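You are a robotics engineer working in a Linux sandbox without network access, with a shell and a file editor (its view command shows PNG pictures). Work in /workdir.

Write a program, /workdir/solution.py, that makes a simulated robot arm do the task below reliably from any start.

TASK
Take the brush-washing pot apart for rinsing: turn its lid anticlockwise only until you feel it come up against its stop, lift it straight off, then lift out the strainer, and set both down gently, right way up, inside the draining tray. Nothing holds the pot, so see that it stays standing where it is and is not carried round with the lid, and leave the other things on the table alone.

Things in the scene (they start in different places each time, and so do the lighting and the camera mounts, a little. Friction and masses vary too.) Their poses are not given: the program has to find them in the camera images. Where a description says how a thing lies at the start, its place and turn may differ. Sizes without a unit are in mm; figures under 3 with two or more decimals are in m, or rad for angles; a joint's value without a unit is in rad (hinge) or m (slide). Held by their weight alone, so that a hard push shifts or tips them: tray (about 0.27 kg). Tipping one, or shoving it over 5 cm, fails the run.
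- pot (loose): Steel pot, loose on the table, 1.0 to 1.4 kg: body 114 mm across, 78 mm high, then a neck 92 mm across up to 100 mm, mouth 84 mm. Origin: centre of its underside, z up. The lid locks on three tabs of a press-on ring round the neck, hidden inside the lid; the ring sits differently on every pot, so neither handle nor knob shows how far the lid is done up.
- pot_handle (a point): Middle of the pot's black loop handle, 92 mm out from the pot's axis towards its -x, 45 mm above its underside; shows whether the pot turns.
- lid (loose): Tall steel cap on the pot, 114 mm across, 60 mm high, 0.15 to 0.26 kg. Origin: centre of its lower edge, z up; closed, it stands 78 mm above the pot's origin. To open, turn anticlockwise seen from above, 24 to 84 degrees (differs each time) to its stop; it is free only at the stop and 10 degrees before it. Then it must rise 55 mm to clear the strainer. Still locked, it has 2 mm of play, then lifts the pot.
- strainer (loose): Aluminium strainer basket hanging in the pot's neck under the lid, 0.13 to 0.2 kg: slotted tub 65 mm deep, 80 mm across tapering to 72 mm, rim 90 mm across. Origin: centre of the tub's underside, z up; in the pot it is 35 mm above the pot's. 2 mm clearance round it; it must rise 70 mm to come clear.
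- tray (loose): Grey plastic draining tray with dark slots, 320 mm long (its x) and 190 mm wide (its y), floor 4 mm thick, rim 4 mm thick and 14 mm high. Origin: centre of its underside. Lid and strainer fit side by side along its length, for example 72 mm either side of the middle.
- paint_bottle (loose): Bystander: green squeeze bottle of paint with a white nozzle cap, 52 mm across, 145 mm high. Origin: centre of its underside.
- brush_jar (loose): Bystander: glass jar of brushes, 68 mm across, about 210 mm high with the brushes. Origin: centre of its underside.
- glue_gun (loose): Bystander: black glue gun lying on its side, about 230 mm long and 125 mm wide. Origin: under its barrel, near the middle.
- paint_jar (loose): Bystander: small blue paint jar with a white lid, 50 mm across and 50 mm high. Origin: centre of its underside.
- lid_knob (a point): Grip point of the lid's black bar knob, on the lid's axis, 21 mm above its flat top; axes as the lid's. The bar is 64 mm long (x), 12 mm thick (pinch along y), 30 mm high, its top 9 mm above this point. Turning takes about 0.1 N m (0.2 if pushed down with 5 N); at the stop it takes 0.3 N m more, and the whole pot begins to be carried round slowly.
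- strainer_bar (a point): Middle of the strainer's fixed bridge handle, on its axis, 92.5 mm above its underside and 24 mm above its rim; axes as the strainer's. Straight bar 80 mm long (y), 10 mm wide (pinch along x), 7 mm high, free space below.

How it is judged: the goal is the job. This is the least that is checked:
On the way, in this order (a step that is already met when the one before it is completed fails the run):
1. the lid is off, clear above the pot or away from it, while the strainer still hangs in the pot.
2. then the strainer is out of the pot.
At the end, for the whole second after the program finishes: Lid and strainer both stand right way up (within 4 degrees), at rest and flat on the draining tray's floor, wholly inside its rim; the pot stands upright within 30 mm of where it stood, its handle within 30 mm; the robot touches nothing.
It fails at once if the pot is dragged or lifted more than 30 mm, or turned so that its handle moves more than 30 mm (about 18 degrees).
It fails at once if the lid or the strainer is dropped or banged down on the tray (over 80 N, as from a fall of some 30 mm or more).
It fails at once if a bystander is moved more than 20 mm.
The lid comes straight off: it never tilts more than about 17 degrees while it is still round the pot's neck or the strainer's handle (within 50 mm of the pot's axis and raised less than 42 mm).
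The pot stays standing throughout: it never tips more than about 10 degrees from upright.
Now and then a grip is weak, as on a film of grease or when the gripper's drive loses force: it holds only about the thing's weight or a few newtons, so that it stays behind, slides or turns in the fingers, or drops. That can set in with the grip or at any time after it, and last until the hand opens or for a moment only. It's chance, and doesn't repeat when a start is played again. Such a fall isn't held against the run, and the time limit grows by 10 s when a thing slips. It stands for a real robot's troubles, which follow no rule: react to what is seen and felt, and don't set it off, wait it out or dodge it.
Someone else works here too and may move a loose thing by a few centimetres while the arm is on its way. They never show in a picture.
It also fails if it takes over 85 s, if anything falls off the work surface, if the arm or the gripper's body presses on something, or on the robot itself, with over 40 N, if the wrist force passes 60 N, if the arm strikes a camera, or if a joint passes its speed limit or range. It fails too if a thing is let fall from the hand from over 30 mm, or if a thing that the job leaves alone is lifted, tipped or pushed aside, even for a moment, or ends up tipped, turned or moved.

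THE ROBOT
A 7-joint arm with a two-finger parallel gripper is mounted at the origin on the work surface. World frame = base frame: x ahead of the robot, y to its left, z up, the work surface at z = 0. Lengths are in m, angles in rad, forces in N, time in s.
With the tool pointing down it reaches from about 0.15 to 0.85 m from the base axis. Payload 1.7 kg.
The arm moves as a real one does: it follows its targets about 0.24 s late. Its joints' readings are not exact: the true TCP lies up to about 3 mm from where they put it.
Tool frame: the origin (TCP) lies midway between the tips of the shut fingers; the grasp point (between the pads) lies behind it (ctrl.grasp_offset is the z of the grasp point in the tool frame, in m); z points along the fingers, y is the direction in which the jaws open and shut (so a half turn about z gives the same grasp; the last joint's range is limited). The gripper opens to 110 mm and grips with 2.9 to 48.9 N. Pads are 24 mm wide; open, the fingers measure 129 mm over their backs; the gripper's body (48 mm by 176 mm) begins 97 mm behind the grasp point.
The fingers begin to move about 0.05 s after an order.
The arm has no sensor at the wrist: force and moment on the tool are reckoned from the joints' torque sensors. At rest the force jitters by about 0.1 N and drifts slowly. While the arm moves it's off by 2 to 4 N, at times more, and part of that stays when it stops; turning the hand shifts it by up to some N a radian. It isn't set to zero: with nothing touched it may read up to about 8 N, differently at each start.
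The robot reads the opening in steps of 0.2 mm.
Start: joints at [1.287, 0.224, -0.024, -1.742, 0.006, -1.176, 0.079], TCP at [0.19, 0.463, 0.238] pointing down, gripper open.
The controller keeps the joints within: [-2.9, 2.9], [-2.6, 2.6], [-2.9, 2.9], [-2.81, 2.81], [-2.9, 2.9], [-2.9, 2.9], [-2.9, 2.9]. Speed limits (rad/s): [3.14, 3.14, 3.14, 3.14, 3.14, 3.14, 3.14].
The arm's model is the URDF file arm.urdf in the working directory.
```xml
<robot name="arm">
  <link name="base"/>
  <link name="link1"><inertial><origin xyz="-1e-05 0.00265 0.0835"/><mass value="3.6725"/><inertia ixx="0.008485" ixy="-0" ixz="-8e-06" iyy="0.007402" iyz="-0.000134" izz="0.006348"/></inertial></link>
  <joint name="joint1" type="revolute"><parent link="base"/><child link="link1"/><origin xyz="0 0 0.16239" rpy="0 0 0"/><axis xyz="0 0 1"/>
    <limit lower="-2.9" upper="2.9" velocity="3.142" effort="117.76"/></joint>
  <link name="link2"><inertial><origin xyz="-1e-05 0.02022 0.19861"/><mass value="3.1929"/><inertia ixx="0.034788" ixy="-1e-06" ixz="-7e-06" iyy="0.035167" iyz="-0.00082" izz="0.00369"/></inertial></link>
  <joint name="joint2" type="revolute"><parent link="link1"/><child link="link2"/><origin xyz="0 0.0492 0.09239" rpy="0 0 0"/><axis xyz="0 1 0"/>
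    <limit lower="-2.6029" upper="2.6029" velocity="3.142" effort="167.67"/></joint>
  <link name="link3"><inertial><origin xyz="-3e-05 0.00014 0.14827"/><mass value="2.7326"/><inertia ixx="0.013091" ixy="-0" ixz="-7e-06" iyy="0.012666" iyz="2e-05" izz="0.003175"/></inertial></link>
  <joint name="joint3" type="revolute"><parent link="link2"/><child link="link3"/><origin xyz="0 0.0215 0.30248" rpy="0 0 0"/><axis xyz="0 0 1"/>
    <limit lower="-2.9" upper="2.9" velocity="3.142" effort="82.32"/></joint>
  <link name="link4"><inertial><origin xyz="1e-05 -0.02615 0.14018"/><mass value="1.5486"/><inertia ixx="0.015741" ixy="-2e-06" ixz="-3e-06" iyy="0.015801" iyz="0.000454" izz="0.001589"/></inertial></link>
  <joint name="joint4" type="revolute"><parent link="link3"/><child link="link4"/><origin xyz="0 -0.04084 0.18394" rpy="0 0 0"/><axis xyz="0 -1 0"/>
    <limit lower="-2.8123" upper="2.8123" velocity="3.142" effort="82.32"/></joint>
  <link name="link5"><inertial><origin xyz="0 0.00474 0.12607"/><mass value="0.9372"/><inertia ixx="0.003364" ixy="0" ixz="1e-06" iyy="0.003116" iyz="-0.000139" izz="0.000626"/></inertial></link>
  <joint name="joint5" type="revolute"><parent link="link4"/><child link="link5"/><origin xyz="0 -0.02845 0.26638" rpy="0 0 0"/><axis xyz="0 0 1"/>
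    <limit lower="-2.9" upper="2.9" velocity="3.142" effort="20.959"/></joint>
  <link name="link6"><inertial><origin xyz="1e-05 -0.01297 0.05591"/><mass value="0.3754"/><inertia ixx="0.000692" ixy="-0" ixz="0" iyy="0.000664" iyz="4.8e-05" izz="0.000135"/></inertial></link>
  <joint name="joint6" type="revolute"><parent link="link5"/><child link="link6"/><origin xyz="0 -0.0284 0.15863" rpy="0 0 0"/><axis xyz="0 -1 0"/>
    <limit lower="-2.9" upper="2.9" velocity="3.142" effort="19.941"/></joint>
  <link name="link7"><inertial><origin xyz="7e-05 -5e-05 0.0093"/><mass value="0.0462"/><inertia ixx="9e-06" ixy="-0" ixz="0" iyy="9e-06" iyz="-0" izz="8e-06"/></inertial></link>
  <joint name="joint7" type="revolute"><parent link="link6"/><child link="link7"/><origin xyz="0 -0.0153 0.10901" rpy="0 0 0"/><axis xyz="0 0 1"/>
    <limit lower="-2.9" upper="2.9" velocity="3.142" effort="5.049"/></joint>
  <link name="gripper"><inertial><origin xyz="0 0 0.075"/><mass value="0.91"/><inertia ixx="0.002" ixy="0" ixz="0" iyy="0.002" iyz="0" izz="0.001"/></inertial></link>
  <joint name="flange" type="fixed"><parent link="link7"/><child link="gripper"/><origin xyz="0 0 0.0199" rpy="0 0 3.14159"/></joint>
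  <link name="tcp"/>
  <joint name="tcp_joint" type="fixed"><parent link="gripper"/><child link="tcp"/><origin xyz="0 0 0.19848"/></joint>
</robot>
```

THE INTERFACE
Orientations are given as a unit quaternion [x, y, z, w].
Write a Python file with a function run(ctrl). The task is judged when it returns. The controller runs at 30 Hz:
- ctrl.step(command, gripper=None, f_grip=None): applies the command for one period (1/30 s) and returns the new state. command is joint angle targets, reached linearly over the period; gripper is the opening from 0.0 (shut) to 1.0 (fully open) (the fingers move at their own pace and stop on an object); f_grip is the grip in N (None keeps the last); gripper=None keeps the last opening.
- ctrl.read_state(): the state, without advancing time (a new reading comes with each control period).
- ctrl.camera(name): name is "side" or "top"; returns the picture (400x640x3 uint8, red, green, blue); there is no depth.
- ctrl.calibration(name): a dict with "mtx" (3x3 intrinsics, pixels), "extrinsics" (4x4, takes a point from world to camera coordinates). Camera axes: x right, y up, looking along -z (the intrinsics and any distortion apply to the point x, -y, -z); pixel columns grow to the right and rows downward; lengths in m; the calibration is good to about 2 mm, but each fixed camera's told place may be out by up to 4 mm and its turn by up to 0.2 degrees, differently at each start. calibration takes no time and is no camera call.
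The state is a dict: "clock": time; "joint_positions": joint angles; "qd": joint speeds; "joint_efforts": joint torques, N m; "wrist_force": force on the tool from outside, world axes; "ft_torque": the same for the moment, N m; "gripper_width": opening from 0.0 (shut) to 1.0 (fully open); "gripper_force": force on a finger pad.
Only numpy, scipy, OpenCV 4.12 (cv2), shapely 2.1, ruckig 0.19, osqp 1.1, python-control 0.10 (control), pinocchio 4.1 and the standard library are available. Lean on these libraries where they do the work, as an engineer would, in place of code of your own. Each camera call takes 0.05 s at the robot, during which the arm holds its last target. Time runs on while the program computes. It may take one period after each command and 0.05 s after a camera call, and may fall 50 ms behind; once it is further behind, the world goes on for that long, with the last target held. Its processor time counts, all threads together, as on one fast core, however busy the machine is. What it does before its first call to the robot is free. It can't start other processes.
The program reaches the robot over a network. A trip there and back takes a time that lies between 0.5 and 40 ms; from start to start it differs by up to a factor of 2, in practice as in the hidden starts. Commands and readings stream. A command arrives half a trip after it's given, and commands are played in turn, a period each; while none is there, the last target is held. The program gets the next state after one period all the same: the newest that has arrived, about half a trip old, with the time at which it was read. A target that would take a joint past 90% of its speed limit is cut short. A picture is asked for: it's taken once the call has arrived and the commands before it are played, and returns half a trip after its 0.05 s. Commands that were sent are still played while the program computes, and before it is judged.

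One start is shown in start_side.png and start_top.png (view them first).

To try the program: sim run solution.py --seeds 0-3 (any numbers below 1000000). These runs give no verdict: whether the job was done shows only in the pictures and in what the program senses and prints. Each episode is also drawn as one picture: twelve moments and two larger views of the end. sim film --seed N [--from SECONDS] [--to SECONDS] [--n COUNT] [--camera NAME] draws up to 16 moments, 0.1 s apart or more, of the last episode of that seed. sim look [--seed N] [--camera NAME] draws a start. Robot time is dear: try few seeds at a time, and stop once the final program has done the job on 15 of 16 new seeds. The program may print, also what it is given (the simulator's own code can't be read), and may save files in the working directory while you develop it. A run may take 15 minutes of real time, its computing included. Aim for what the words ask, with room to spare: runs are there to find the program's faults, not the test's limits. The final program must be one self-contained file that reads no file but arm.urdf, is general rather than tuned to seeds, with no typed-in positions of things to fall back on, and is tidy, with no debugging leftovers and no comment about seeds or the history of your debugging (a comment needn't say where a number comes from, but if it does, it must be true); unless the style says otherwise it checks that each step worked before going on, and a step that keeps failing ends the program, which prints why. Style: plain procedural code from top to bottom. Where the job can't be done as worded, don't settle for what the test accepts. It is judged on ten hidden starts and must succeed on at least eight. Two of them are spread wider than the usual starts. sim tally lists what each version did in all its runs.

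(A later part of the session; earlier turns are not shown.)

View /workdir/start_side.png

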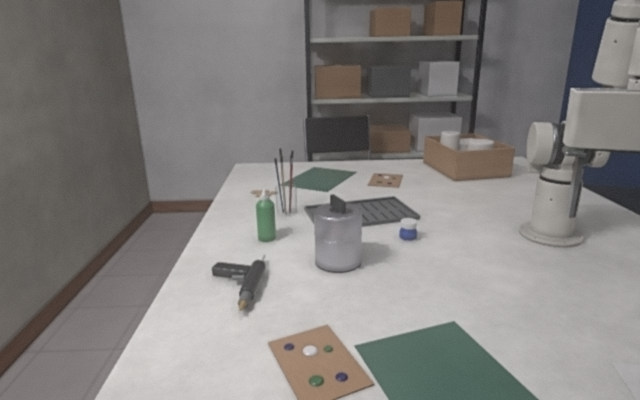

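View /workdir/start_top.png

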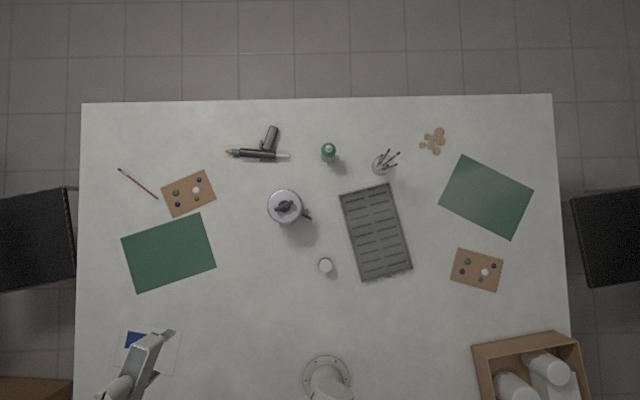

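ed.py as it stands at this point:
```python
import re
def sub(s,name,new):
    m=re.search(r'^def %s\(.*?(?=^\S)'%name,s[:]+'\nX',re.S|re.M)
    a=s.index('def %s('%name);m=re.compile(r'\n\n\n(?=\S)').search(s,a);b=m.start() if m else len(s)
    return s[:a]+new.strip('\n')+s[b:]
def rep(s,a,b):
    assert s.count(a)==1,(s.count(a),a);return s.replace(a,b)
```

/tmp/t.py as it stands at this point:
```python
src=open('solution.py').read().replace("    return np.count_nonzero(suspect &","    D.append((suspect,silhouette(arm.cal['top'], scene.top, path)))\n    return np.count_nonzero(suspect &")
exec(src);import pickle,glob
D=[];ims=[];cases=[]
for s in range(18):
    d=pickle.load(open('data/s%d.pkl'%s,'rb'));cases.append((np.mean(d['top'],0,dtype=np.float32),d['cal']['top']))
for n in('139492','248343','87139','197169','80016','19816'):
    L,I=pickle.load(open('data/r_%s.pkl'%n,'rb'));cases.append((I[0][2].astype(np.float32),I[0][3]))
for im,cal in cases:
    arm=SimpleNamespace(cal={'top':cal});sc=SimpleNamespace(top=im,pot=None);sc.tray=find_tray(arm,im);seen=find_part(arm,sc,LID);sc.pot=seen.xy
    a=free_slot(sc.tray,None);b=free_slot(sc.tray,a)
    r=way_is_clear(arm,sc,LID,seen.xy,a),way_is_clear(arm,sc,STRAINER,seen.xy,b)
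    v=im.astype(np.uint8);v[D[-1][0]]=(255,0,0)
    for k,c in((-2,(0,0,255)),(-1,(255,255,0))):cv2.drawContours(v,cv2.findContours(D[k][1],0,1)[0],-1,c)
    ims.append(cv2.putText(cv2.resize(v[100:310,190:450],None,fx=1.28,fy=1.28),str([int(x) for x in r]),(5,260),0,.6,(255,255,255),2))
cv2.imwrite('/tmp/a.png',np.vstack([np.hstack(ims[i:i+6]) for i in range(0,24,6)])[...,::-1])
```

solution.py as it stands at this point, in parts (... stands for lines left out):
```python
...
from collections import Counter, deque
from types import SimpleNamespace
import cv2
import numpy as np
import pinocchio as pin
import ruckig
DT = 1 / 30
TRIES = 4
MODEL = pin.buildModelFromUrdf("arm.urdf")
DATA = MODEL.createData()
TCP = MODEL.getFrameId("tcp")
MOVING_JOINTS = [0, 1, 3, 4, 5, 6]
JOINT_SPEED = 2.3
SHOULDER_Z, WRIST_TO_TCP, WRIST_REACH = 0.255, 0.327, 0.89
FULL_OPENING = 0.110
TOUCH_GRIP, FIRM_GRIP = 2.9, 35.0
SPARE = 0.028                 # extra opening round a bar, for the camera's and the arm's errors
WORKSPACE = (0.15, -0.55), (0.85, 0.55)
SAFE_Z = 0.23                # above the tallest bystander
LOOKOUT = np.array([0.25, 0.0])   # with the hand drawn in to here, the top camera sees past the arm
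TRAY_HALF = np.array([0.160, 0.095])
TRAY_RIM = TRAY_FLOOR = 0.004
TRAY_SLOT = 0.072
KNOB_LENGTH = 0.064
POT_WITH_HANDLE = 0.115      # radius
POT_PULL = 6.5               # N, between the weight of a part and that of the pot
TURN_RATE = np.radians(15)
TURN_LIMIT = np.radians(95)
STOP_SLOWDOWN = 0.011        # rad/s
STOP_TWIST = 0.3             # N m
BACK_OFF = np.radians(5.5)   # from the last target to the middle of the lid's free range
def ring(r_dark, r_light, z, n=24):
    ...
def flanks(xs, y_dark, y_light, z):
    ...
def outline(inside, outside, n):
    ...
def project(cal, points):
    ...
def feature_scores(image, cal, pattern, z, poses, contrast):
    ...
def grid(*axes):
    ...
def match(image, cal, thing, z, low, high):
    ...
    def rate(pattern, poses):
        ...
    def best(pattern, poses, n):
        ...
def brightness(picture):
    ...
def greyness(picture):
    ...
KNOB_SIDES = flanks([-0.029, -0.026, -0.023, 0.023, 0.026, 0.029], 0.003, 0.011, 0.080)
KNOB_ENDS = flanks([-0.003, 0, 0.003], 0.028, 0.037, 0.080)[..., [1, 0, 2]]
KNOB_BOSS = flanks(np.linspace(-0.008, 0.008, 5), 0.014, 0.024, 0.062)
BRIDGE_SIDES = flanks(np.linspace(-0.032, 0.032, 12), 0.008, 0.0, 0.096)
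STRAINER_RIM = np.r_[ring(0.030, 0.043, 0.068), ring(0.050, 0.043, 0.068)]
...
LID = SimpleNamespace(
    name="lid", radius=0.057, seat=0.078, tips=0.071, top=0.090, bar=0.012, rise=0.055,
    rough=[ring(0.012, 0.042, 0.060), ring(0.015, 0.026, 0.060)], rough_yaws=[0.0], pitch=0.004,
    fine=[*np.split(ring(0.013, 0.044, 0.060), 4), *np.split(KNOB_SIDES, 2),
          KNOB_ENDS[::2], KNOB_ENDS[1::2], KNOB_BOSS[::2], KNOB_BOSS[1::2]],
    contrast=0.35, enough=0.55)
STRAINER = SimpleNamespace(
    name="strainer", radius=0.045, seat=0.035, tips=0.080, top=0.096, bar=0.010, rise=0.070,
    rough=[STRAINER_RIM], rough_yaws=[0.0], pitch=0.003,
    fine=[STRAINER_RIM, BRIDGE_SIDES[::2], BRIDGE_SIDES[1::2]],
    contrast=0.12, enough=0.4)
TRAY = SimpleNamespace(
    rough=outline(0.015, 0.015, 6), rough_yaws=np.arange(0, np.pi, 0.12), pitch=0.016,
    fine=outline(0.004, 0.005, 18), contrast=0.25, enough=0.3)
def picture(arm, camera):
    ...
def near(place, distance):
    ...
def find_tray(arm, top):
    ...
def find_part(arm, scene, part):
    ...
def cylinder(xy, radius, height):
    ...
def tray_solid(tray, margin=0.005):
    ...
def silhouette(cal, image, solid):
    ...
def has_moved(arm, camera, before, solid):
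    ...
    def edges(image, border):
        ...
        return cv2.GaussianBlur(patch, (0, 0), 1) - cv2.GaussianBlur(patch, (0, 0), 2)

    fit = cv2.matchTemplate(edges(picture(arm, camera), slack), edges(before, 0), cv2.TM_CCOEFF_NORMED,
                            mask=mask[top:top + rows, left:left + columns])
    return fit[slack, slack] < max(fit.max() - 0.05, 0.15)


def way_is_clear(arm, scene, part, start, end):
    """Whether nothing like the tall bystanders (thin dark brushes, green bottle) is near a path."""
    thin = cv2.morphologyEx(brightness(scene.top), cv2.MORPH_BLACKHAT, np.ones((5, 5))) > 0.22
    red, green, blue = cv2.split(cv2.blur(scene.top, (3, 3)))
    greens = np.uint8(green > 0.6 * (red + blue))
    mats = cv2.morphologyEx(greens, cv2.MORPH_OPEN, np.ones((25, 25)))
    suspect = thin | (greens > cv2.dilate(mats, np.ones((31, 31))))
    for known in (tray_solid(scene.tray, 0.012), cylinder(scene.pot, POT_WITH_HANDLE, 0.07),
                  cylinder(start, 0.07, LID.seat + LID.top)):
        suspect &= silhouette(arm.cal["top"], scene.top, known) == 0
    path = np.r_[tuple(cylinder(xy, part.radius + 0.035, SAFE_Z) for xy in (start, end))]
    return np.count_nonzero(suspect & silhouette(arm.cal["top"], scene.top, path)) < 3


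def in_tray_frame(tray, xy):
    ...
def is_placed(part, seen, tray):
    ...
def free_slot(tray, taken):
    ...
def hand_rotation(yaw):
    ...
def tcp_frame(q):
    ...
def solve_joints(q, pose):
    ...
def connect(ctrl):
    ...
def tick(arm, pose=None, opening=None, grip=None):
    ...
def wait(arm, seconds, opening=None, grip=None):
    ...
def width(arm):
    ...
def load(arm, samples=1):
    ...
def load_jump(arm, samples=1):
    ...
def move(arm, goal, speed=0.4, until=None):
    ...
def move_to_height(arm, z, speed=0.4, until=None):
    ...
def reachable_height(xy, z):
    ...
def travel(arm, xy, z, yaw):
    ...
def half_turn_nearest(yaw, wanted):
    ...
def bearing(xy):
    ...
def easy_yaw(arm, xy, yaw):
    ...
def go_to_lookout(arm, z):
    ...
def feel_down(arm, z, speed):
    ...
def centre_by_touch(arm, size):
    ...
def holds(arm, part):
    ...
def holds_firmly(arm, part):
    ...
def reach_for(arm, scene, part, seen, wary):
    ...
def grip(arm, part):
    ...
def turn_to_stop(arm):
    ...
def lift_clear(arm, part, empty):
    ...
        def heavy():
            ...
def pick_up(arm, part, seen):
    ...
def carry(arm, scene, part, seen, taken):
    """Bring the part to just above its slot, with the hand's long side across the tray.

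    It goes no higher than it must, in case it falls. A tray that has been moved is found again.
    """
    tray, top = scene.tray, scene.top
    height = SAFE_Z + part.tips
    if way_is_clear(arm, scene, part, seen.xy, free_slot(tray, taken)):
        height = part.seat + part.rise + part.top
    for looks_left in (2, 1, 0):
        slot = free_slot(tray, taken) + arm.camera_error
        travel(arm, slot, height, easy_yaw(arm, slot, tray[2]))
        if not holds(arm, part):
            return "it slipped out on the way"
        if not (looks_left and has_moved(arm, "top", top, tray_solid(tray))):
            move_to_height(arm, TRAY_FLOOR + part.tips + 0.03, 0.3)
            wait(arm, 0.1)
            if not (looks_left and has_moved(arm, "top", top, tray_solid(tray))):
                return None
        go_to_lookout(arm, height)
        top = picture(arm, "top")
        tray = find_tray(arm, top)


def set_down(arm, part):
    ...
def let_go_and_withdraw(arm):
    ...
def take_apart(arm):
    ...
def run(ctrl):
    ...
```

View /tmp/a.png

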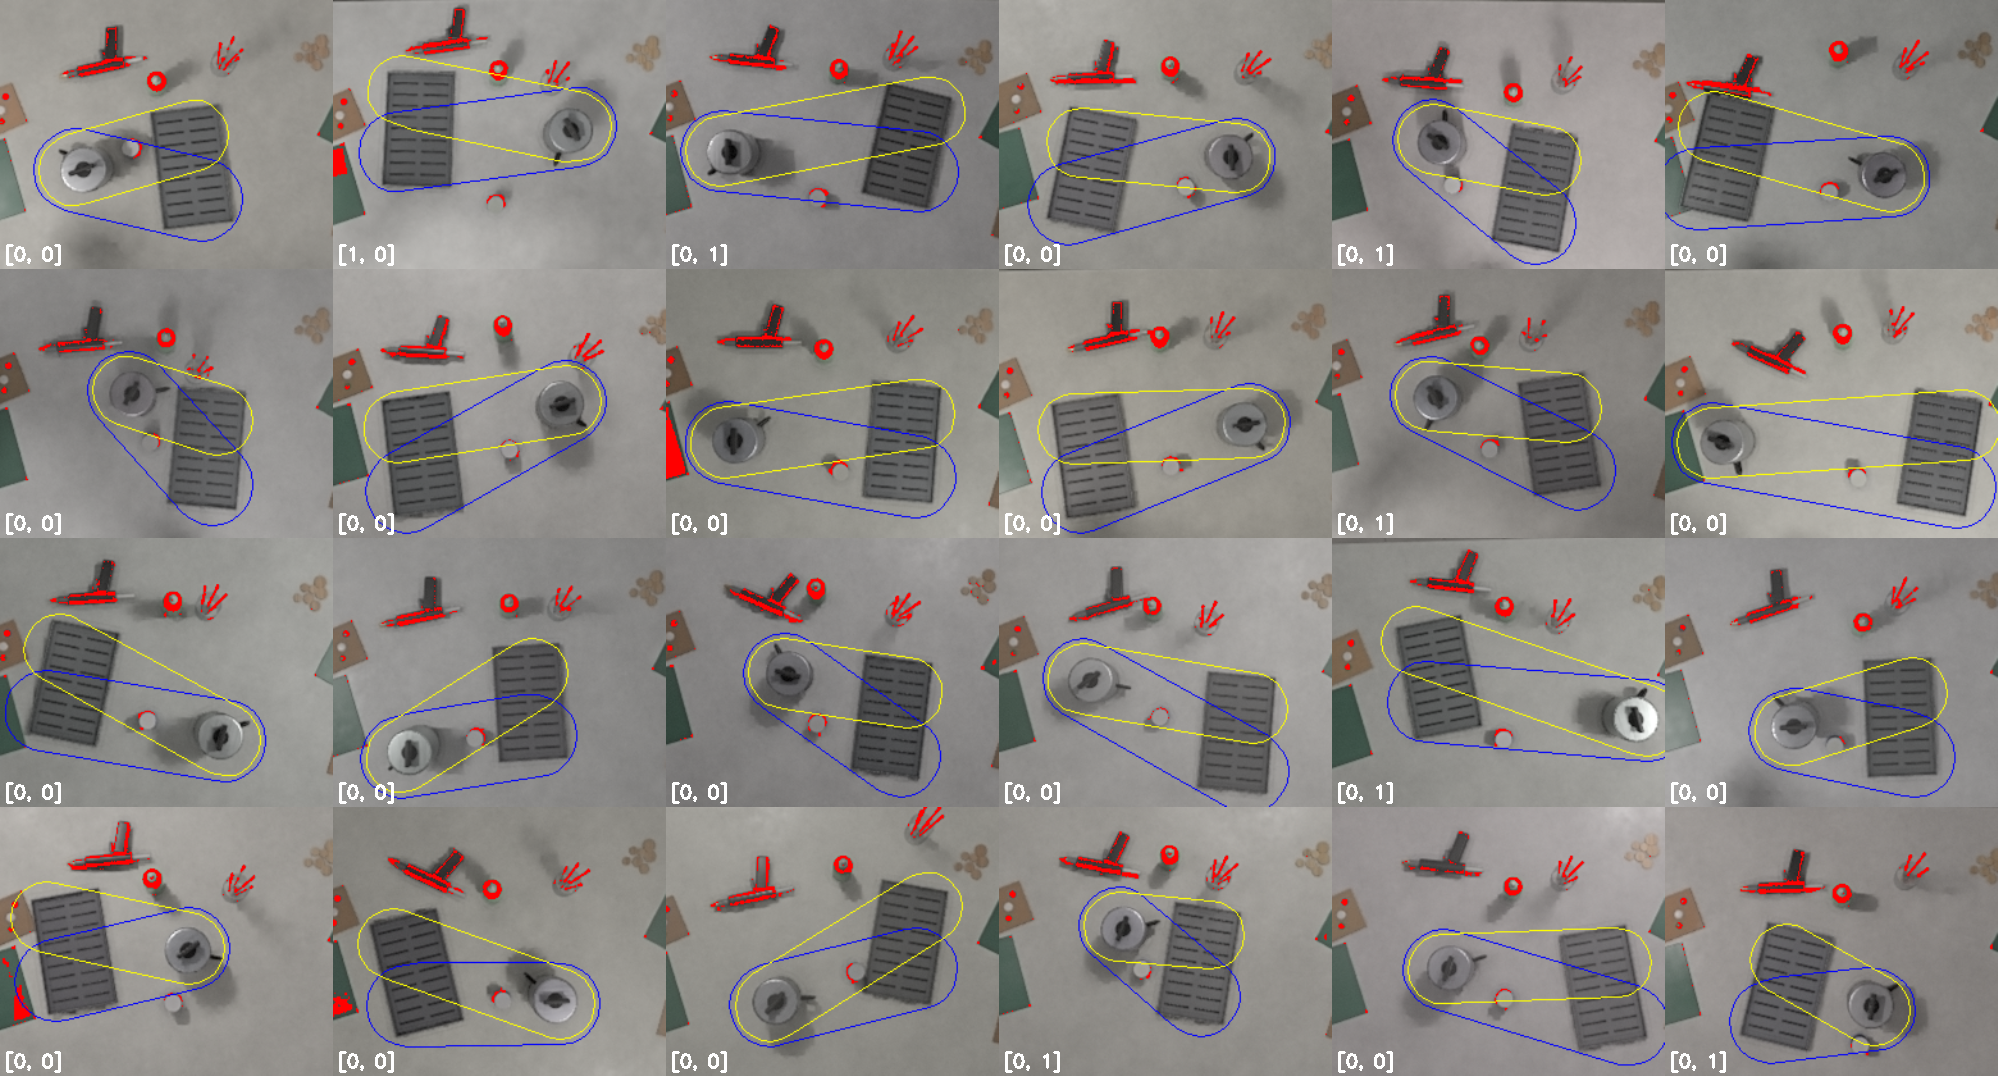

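```bash
cd /workdir; python - <<'E'
from ed import *
s=open('solution.py').read()
a=s.index('    thin = cv2.morph');b=s.index('    for known in')
s=s[:a]+'''    red, green, blue = cv2.split(cv2.blur(scene.top, (3, 3)))
    mats = cv2.morphologyEx(np.uint8(green > 0.54 * (red + blue)), cv2.MORPH_OPEN, np.ones((25, 25)))
    bottle = (green > 0.6 * (red + blue)) & (cv2.dilate(mats, np.ones((31, 31))) == 0)
    # In the blue channel the low paint jar hardly shows, which leaves the brushes as the thin lines.
    lines = cv2.morphologyEx(brightness(scene.top[..., 2:]), cv2.MORPH_BLACKHAT, np.ones((5, 5))) > 0.25
    brushes = lines & (cv2.boxFilter(np.float32(lines), -1, (25, 25), normalize=False) > 25)
    suspect = bottle | brushes
'''+s[b:]
open('solution.py','w').write(s)
E
python /tmp/t.py
```

View /tmp/a.png

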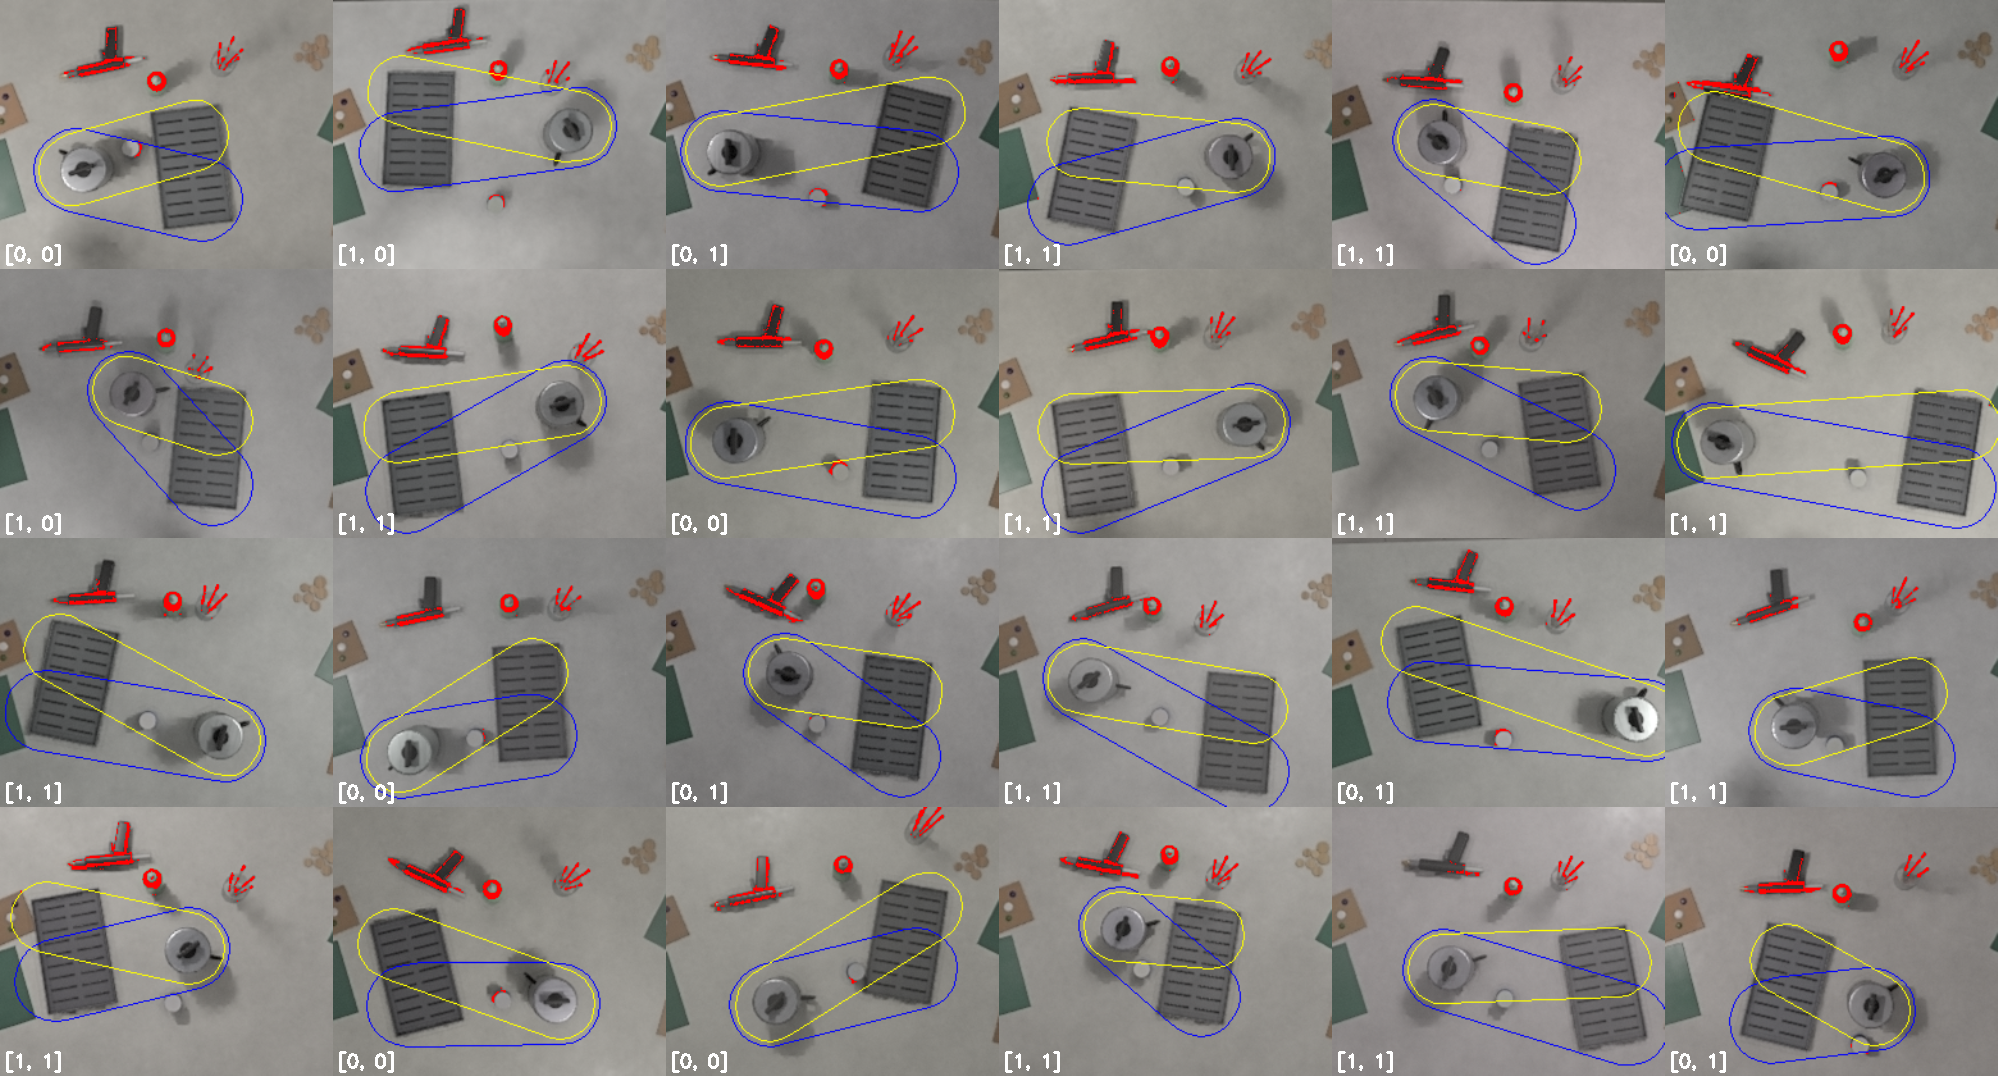

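```bash
cd /workdir; python - <<'E'
from ed import *
s=open('solution.py').read()
a=s.index('    # In the blue channel');b=s.index('    suspect = bottle')
s=s[:a]+'''    lines = cv2.morphologyEx(brightness(scene.top), cv2.MORPH_BLACKHAT, np.ones((5, 5))) > 0.22
    # The edge of the low paint jar is a thin line too, but unlike the brushes it is all blue.
    not_blue = np.float32(lines & (blue / (red + 1) < 1.03 * np.median(blue / (red + 1))))
    brushes = lines & (cv2.boxFilter(not_blue, -1, (25, 25), normalize=False) > 12)
'''+s[b:]
open('solution.py','w').write(s)
E
python /tmp/t.py
```

View /tmp/a.png

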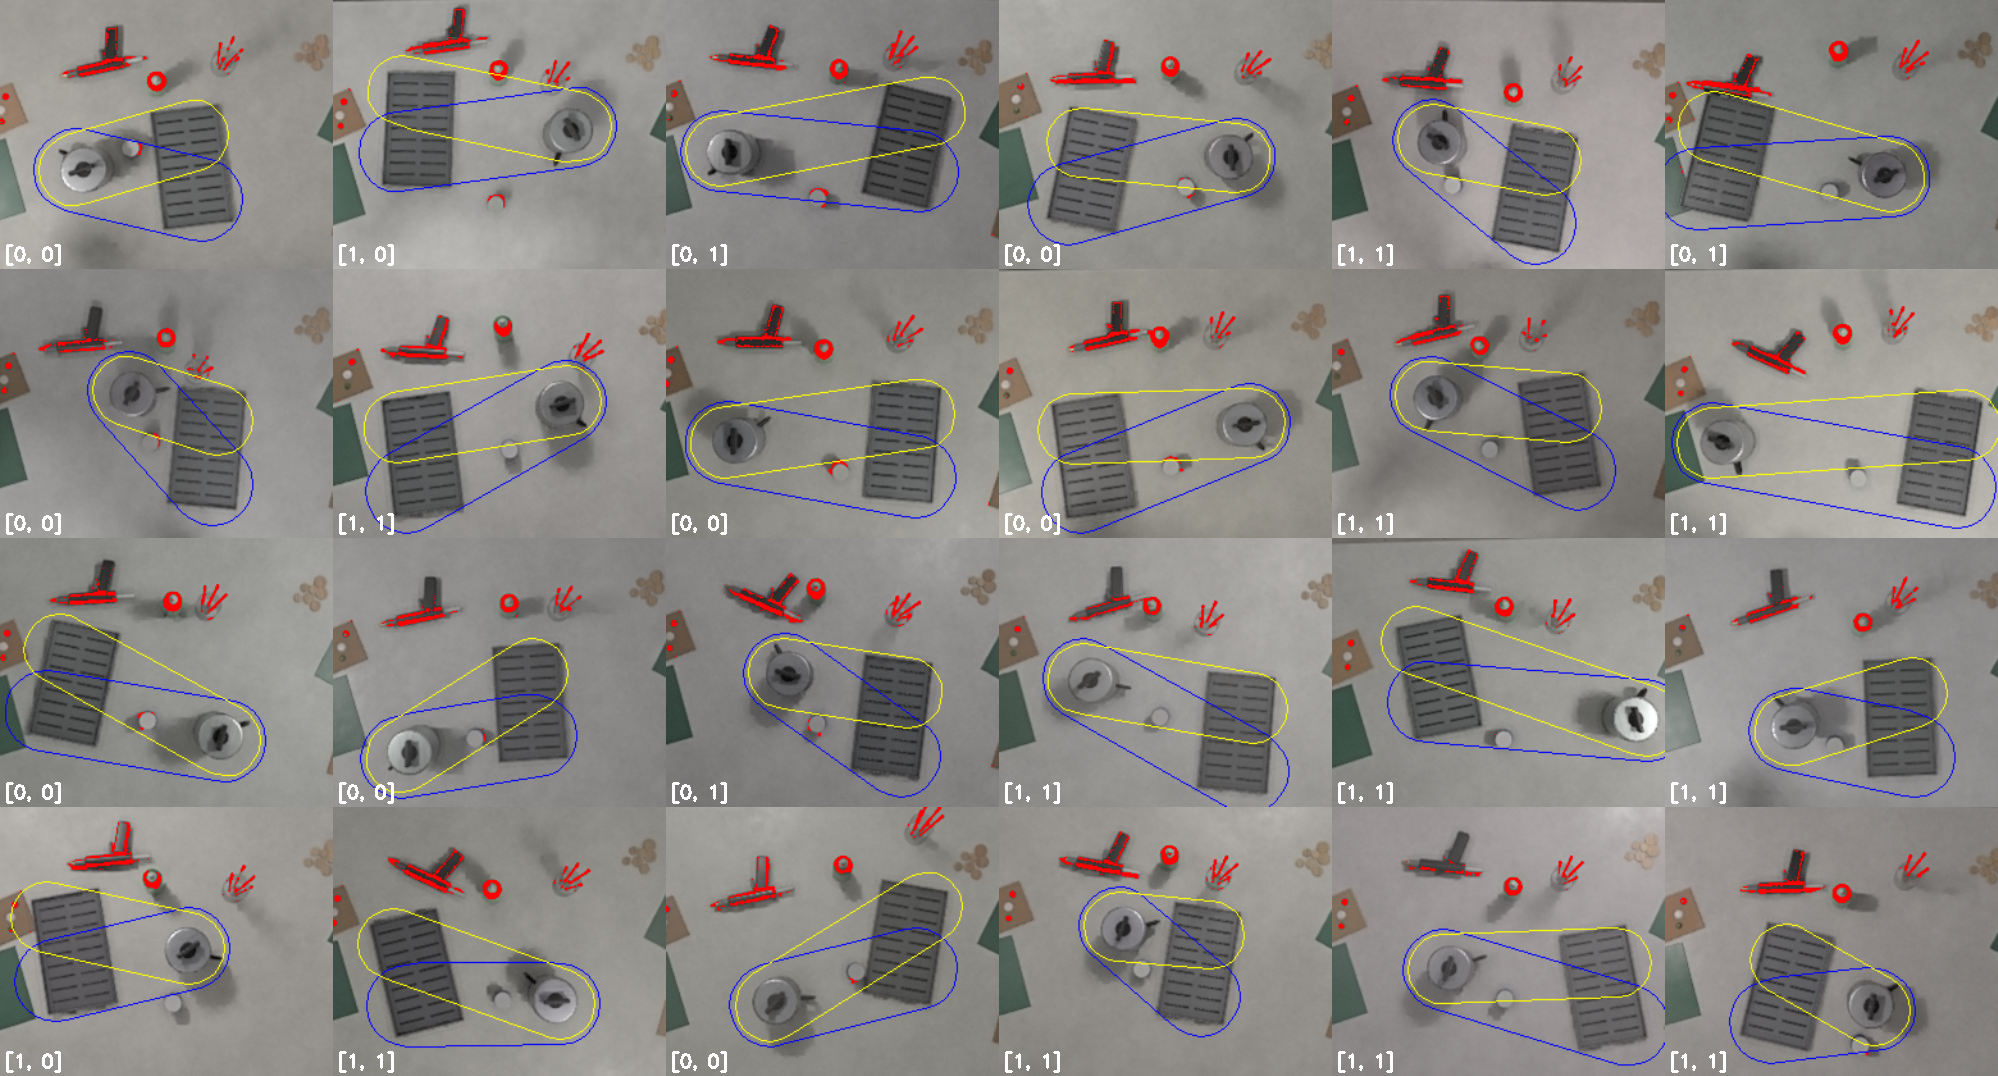

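```bash
cd /workdir; cat > /tmp/t2.py <<'E'
exec(open('/tmp/t.py').read().split('for im,cal in cases')[0])
for thr in(.12,.2):
 out=[]
 for im,cal in cases:
    arm=SimpleNamespace(cal={'top':cal});sc=SimpleNamespace(top=im,pot=None);sc.tray=find_tray(arm,im);seen=find_part(arm,sc,LID)
    b=brightness(im[...,2:]);bh=cv2.morphologyEx(b,cv2.MORPH_BLACKHAT,np.ones((5,5)))
    # line whose surroundings are table-bright
    close=b+bh;tab=cv2.medianBlur(np.uint8(im[...,2]),61).astype(np.float32)
    l=(bh>thr)&(close>np.log(tab+5)-.15)
    for k in(tray_solid(sc.tray,.012),cylinder(seen.xy,.115,.07),cylinder(seen.xy,.07,.17)):l&=silhouette(cal,im,k)==0
    c=cv2.boxFilter(np.float32(l),-1,(25,25),normalize=False)
    m=lambda x0,x1,y0,y1:c[silhouette(cal,im,grid([x0,x1],[y0,y1],[0]))>0].max()
    out.append((m(.33,.6,-.15,.15),m(.68,.86,-.3,-.07)))
 print(np.array(out).T)
E
python /tmp/t2.py
```

```text
[[ 50.  32.  54.  35.  19.  39.  28.  40.  42.  39.  27.  25.  37.  36.
   62.  54.  44.   8.  34.  18.  43.  29.  47.   8.]
 [125. 129. 118. 143.  95. 135. 117. 152.  91. 138.  79.  95. 128. 113.
  136. 134. 142. 105. 136. 150.  31. 149. 147. 118.]]
[[ 30.  24.  37.  19.  10.  27.  14.  15.  28.  26.  12.  16.  19.  23.
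   42.  20.  31.   4.  16.  13.  29.  15.  25.   5.]
 [ 72.  85.  85.  99.  54. 100.  66. 113.  73.  93.  41.  71. 103.  70.
  107.  92. 100.  73.  88. 101.  29. 105. 100.  85.]]
```

```bash
cd /workdir; python - <<'E'
from ed import *
s=open('solution.py').read()
s=sub(s,'way_is_clear','''
def tall_things(arm, scene, seen):
    """Mask of what looks like the tall bystanders in the top picture: the bottle and the brushes."""
    red, green, blue = cv2.split(cv2.blur(scene.top, (3, 3)))
    mats = cv2.morphologyEx(np.uint8(green > 0.55 * (red + blue)), cv2.MORPH_OPEN, np.ones((25, 25)))
    bottle = (green > 0.6 * (red + blue)) & (cv2.dilate(mats, np.ones((21, 21))) == 0)

    # Brushes are a bunch of thin dark lines on bare table; the paint jar's blue edge hardly counts.
    level = brightness(scene.top[..., 2:])
    beside = cv2.morphologyEx(level, cv2.MORPH_CLOSE, np.ones((5, 5)))
    table = np.log(cv2.medianBlur(np.uint8(blue), 61) + 5.0)
    lines = (beside - level > 0.12) & (beside > table - 0.15)
    for known in (tray_solid(scene.tray, 0.012), cylinder(scene.pot, POT_WITH_HANDLE, 0.07),
                  cylinder(seen.xy, 0.07, LID.seat + LID.top)):
        lines &= silhouette(arm.cal["top"], scene.top, known) == 0
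    bunch = cv2.boxFilter(np.float32(lines), -1, (25, 25), normalize=False) > 48
    return bottle | (lines & (cv2.dilate(np.uint8(bunch), np.ones((25, 25))) > 0))


def way_is_clear(arm, scene, part, seen, goal):
    radius = part.radius + 0.035
    path = np.r_[cylinder(seen.xy, radius, SAFE_Z), cylinder(goal, radius, SAFE_Z)]
    suspect = tall_things(arm, scene, seen)
    return np.count_nonzero(suspect & silhouette(arm.cal["top"], scene.top, path)) < 3
''')
s=rep(s,"way_is_clear(arm, scene, part, seen.xy, ","way_is_clear(arm, scene, part, seen, ")
open('solution.py','w').write(s)
E
sed -i 's/LID,seen.xy,a/LID,seen,a/;s/STRAINER,seen.xy,b/STRAINER,seen,b/' /tmp/t.py; python /tmp/t.py
```

View /tmp/a.png

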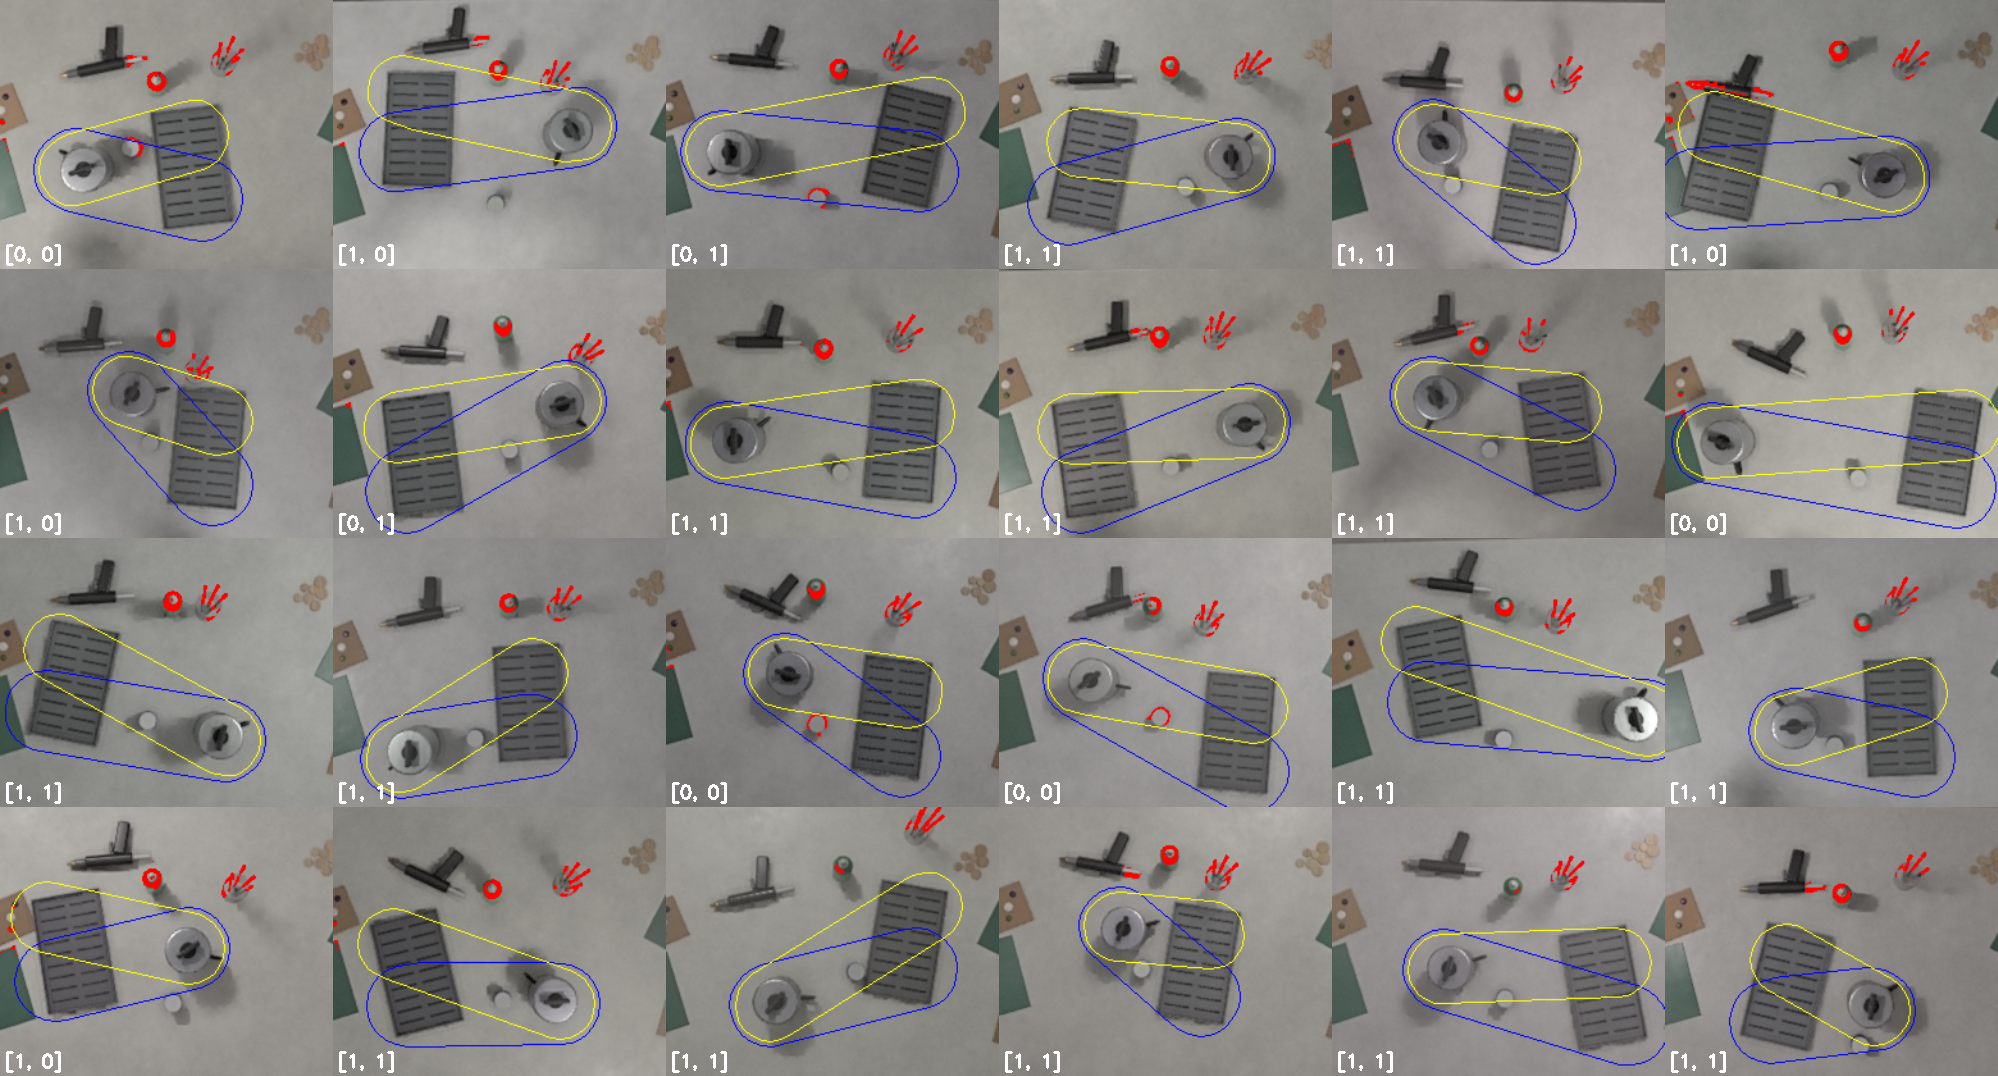

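```bash
cd /workdir; python - <<'E'
from ed import *
s=open('solution.py').read()
a=s.index('    mats = cv2');b=s.index('\n    # Brushes are')
s=s[:a]+'''    tint = (green + 1) / (red + blue + 2)
    tint /= np.median(tint)
    mats = cv2.morphologyEx(np.uint8(tint > 1.06), cv2.MORPH_OPEN, np.ones((25, 25)))
    bottle = (tint > 1.1) & (cv2.dilate(mats, np.ones((31, 31))) == 0)
'''+s[b:]
open('solution.py','w').write(s)
E
python /tmp/t.py
```

View /tmp/a.png

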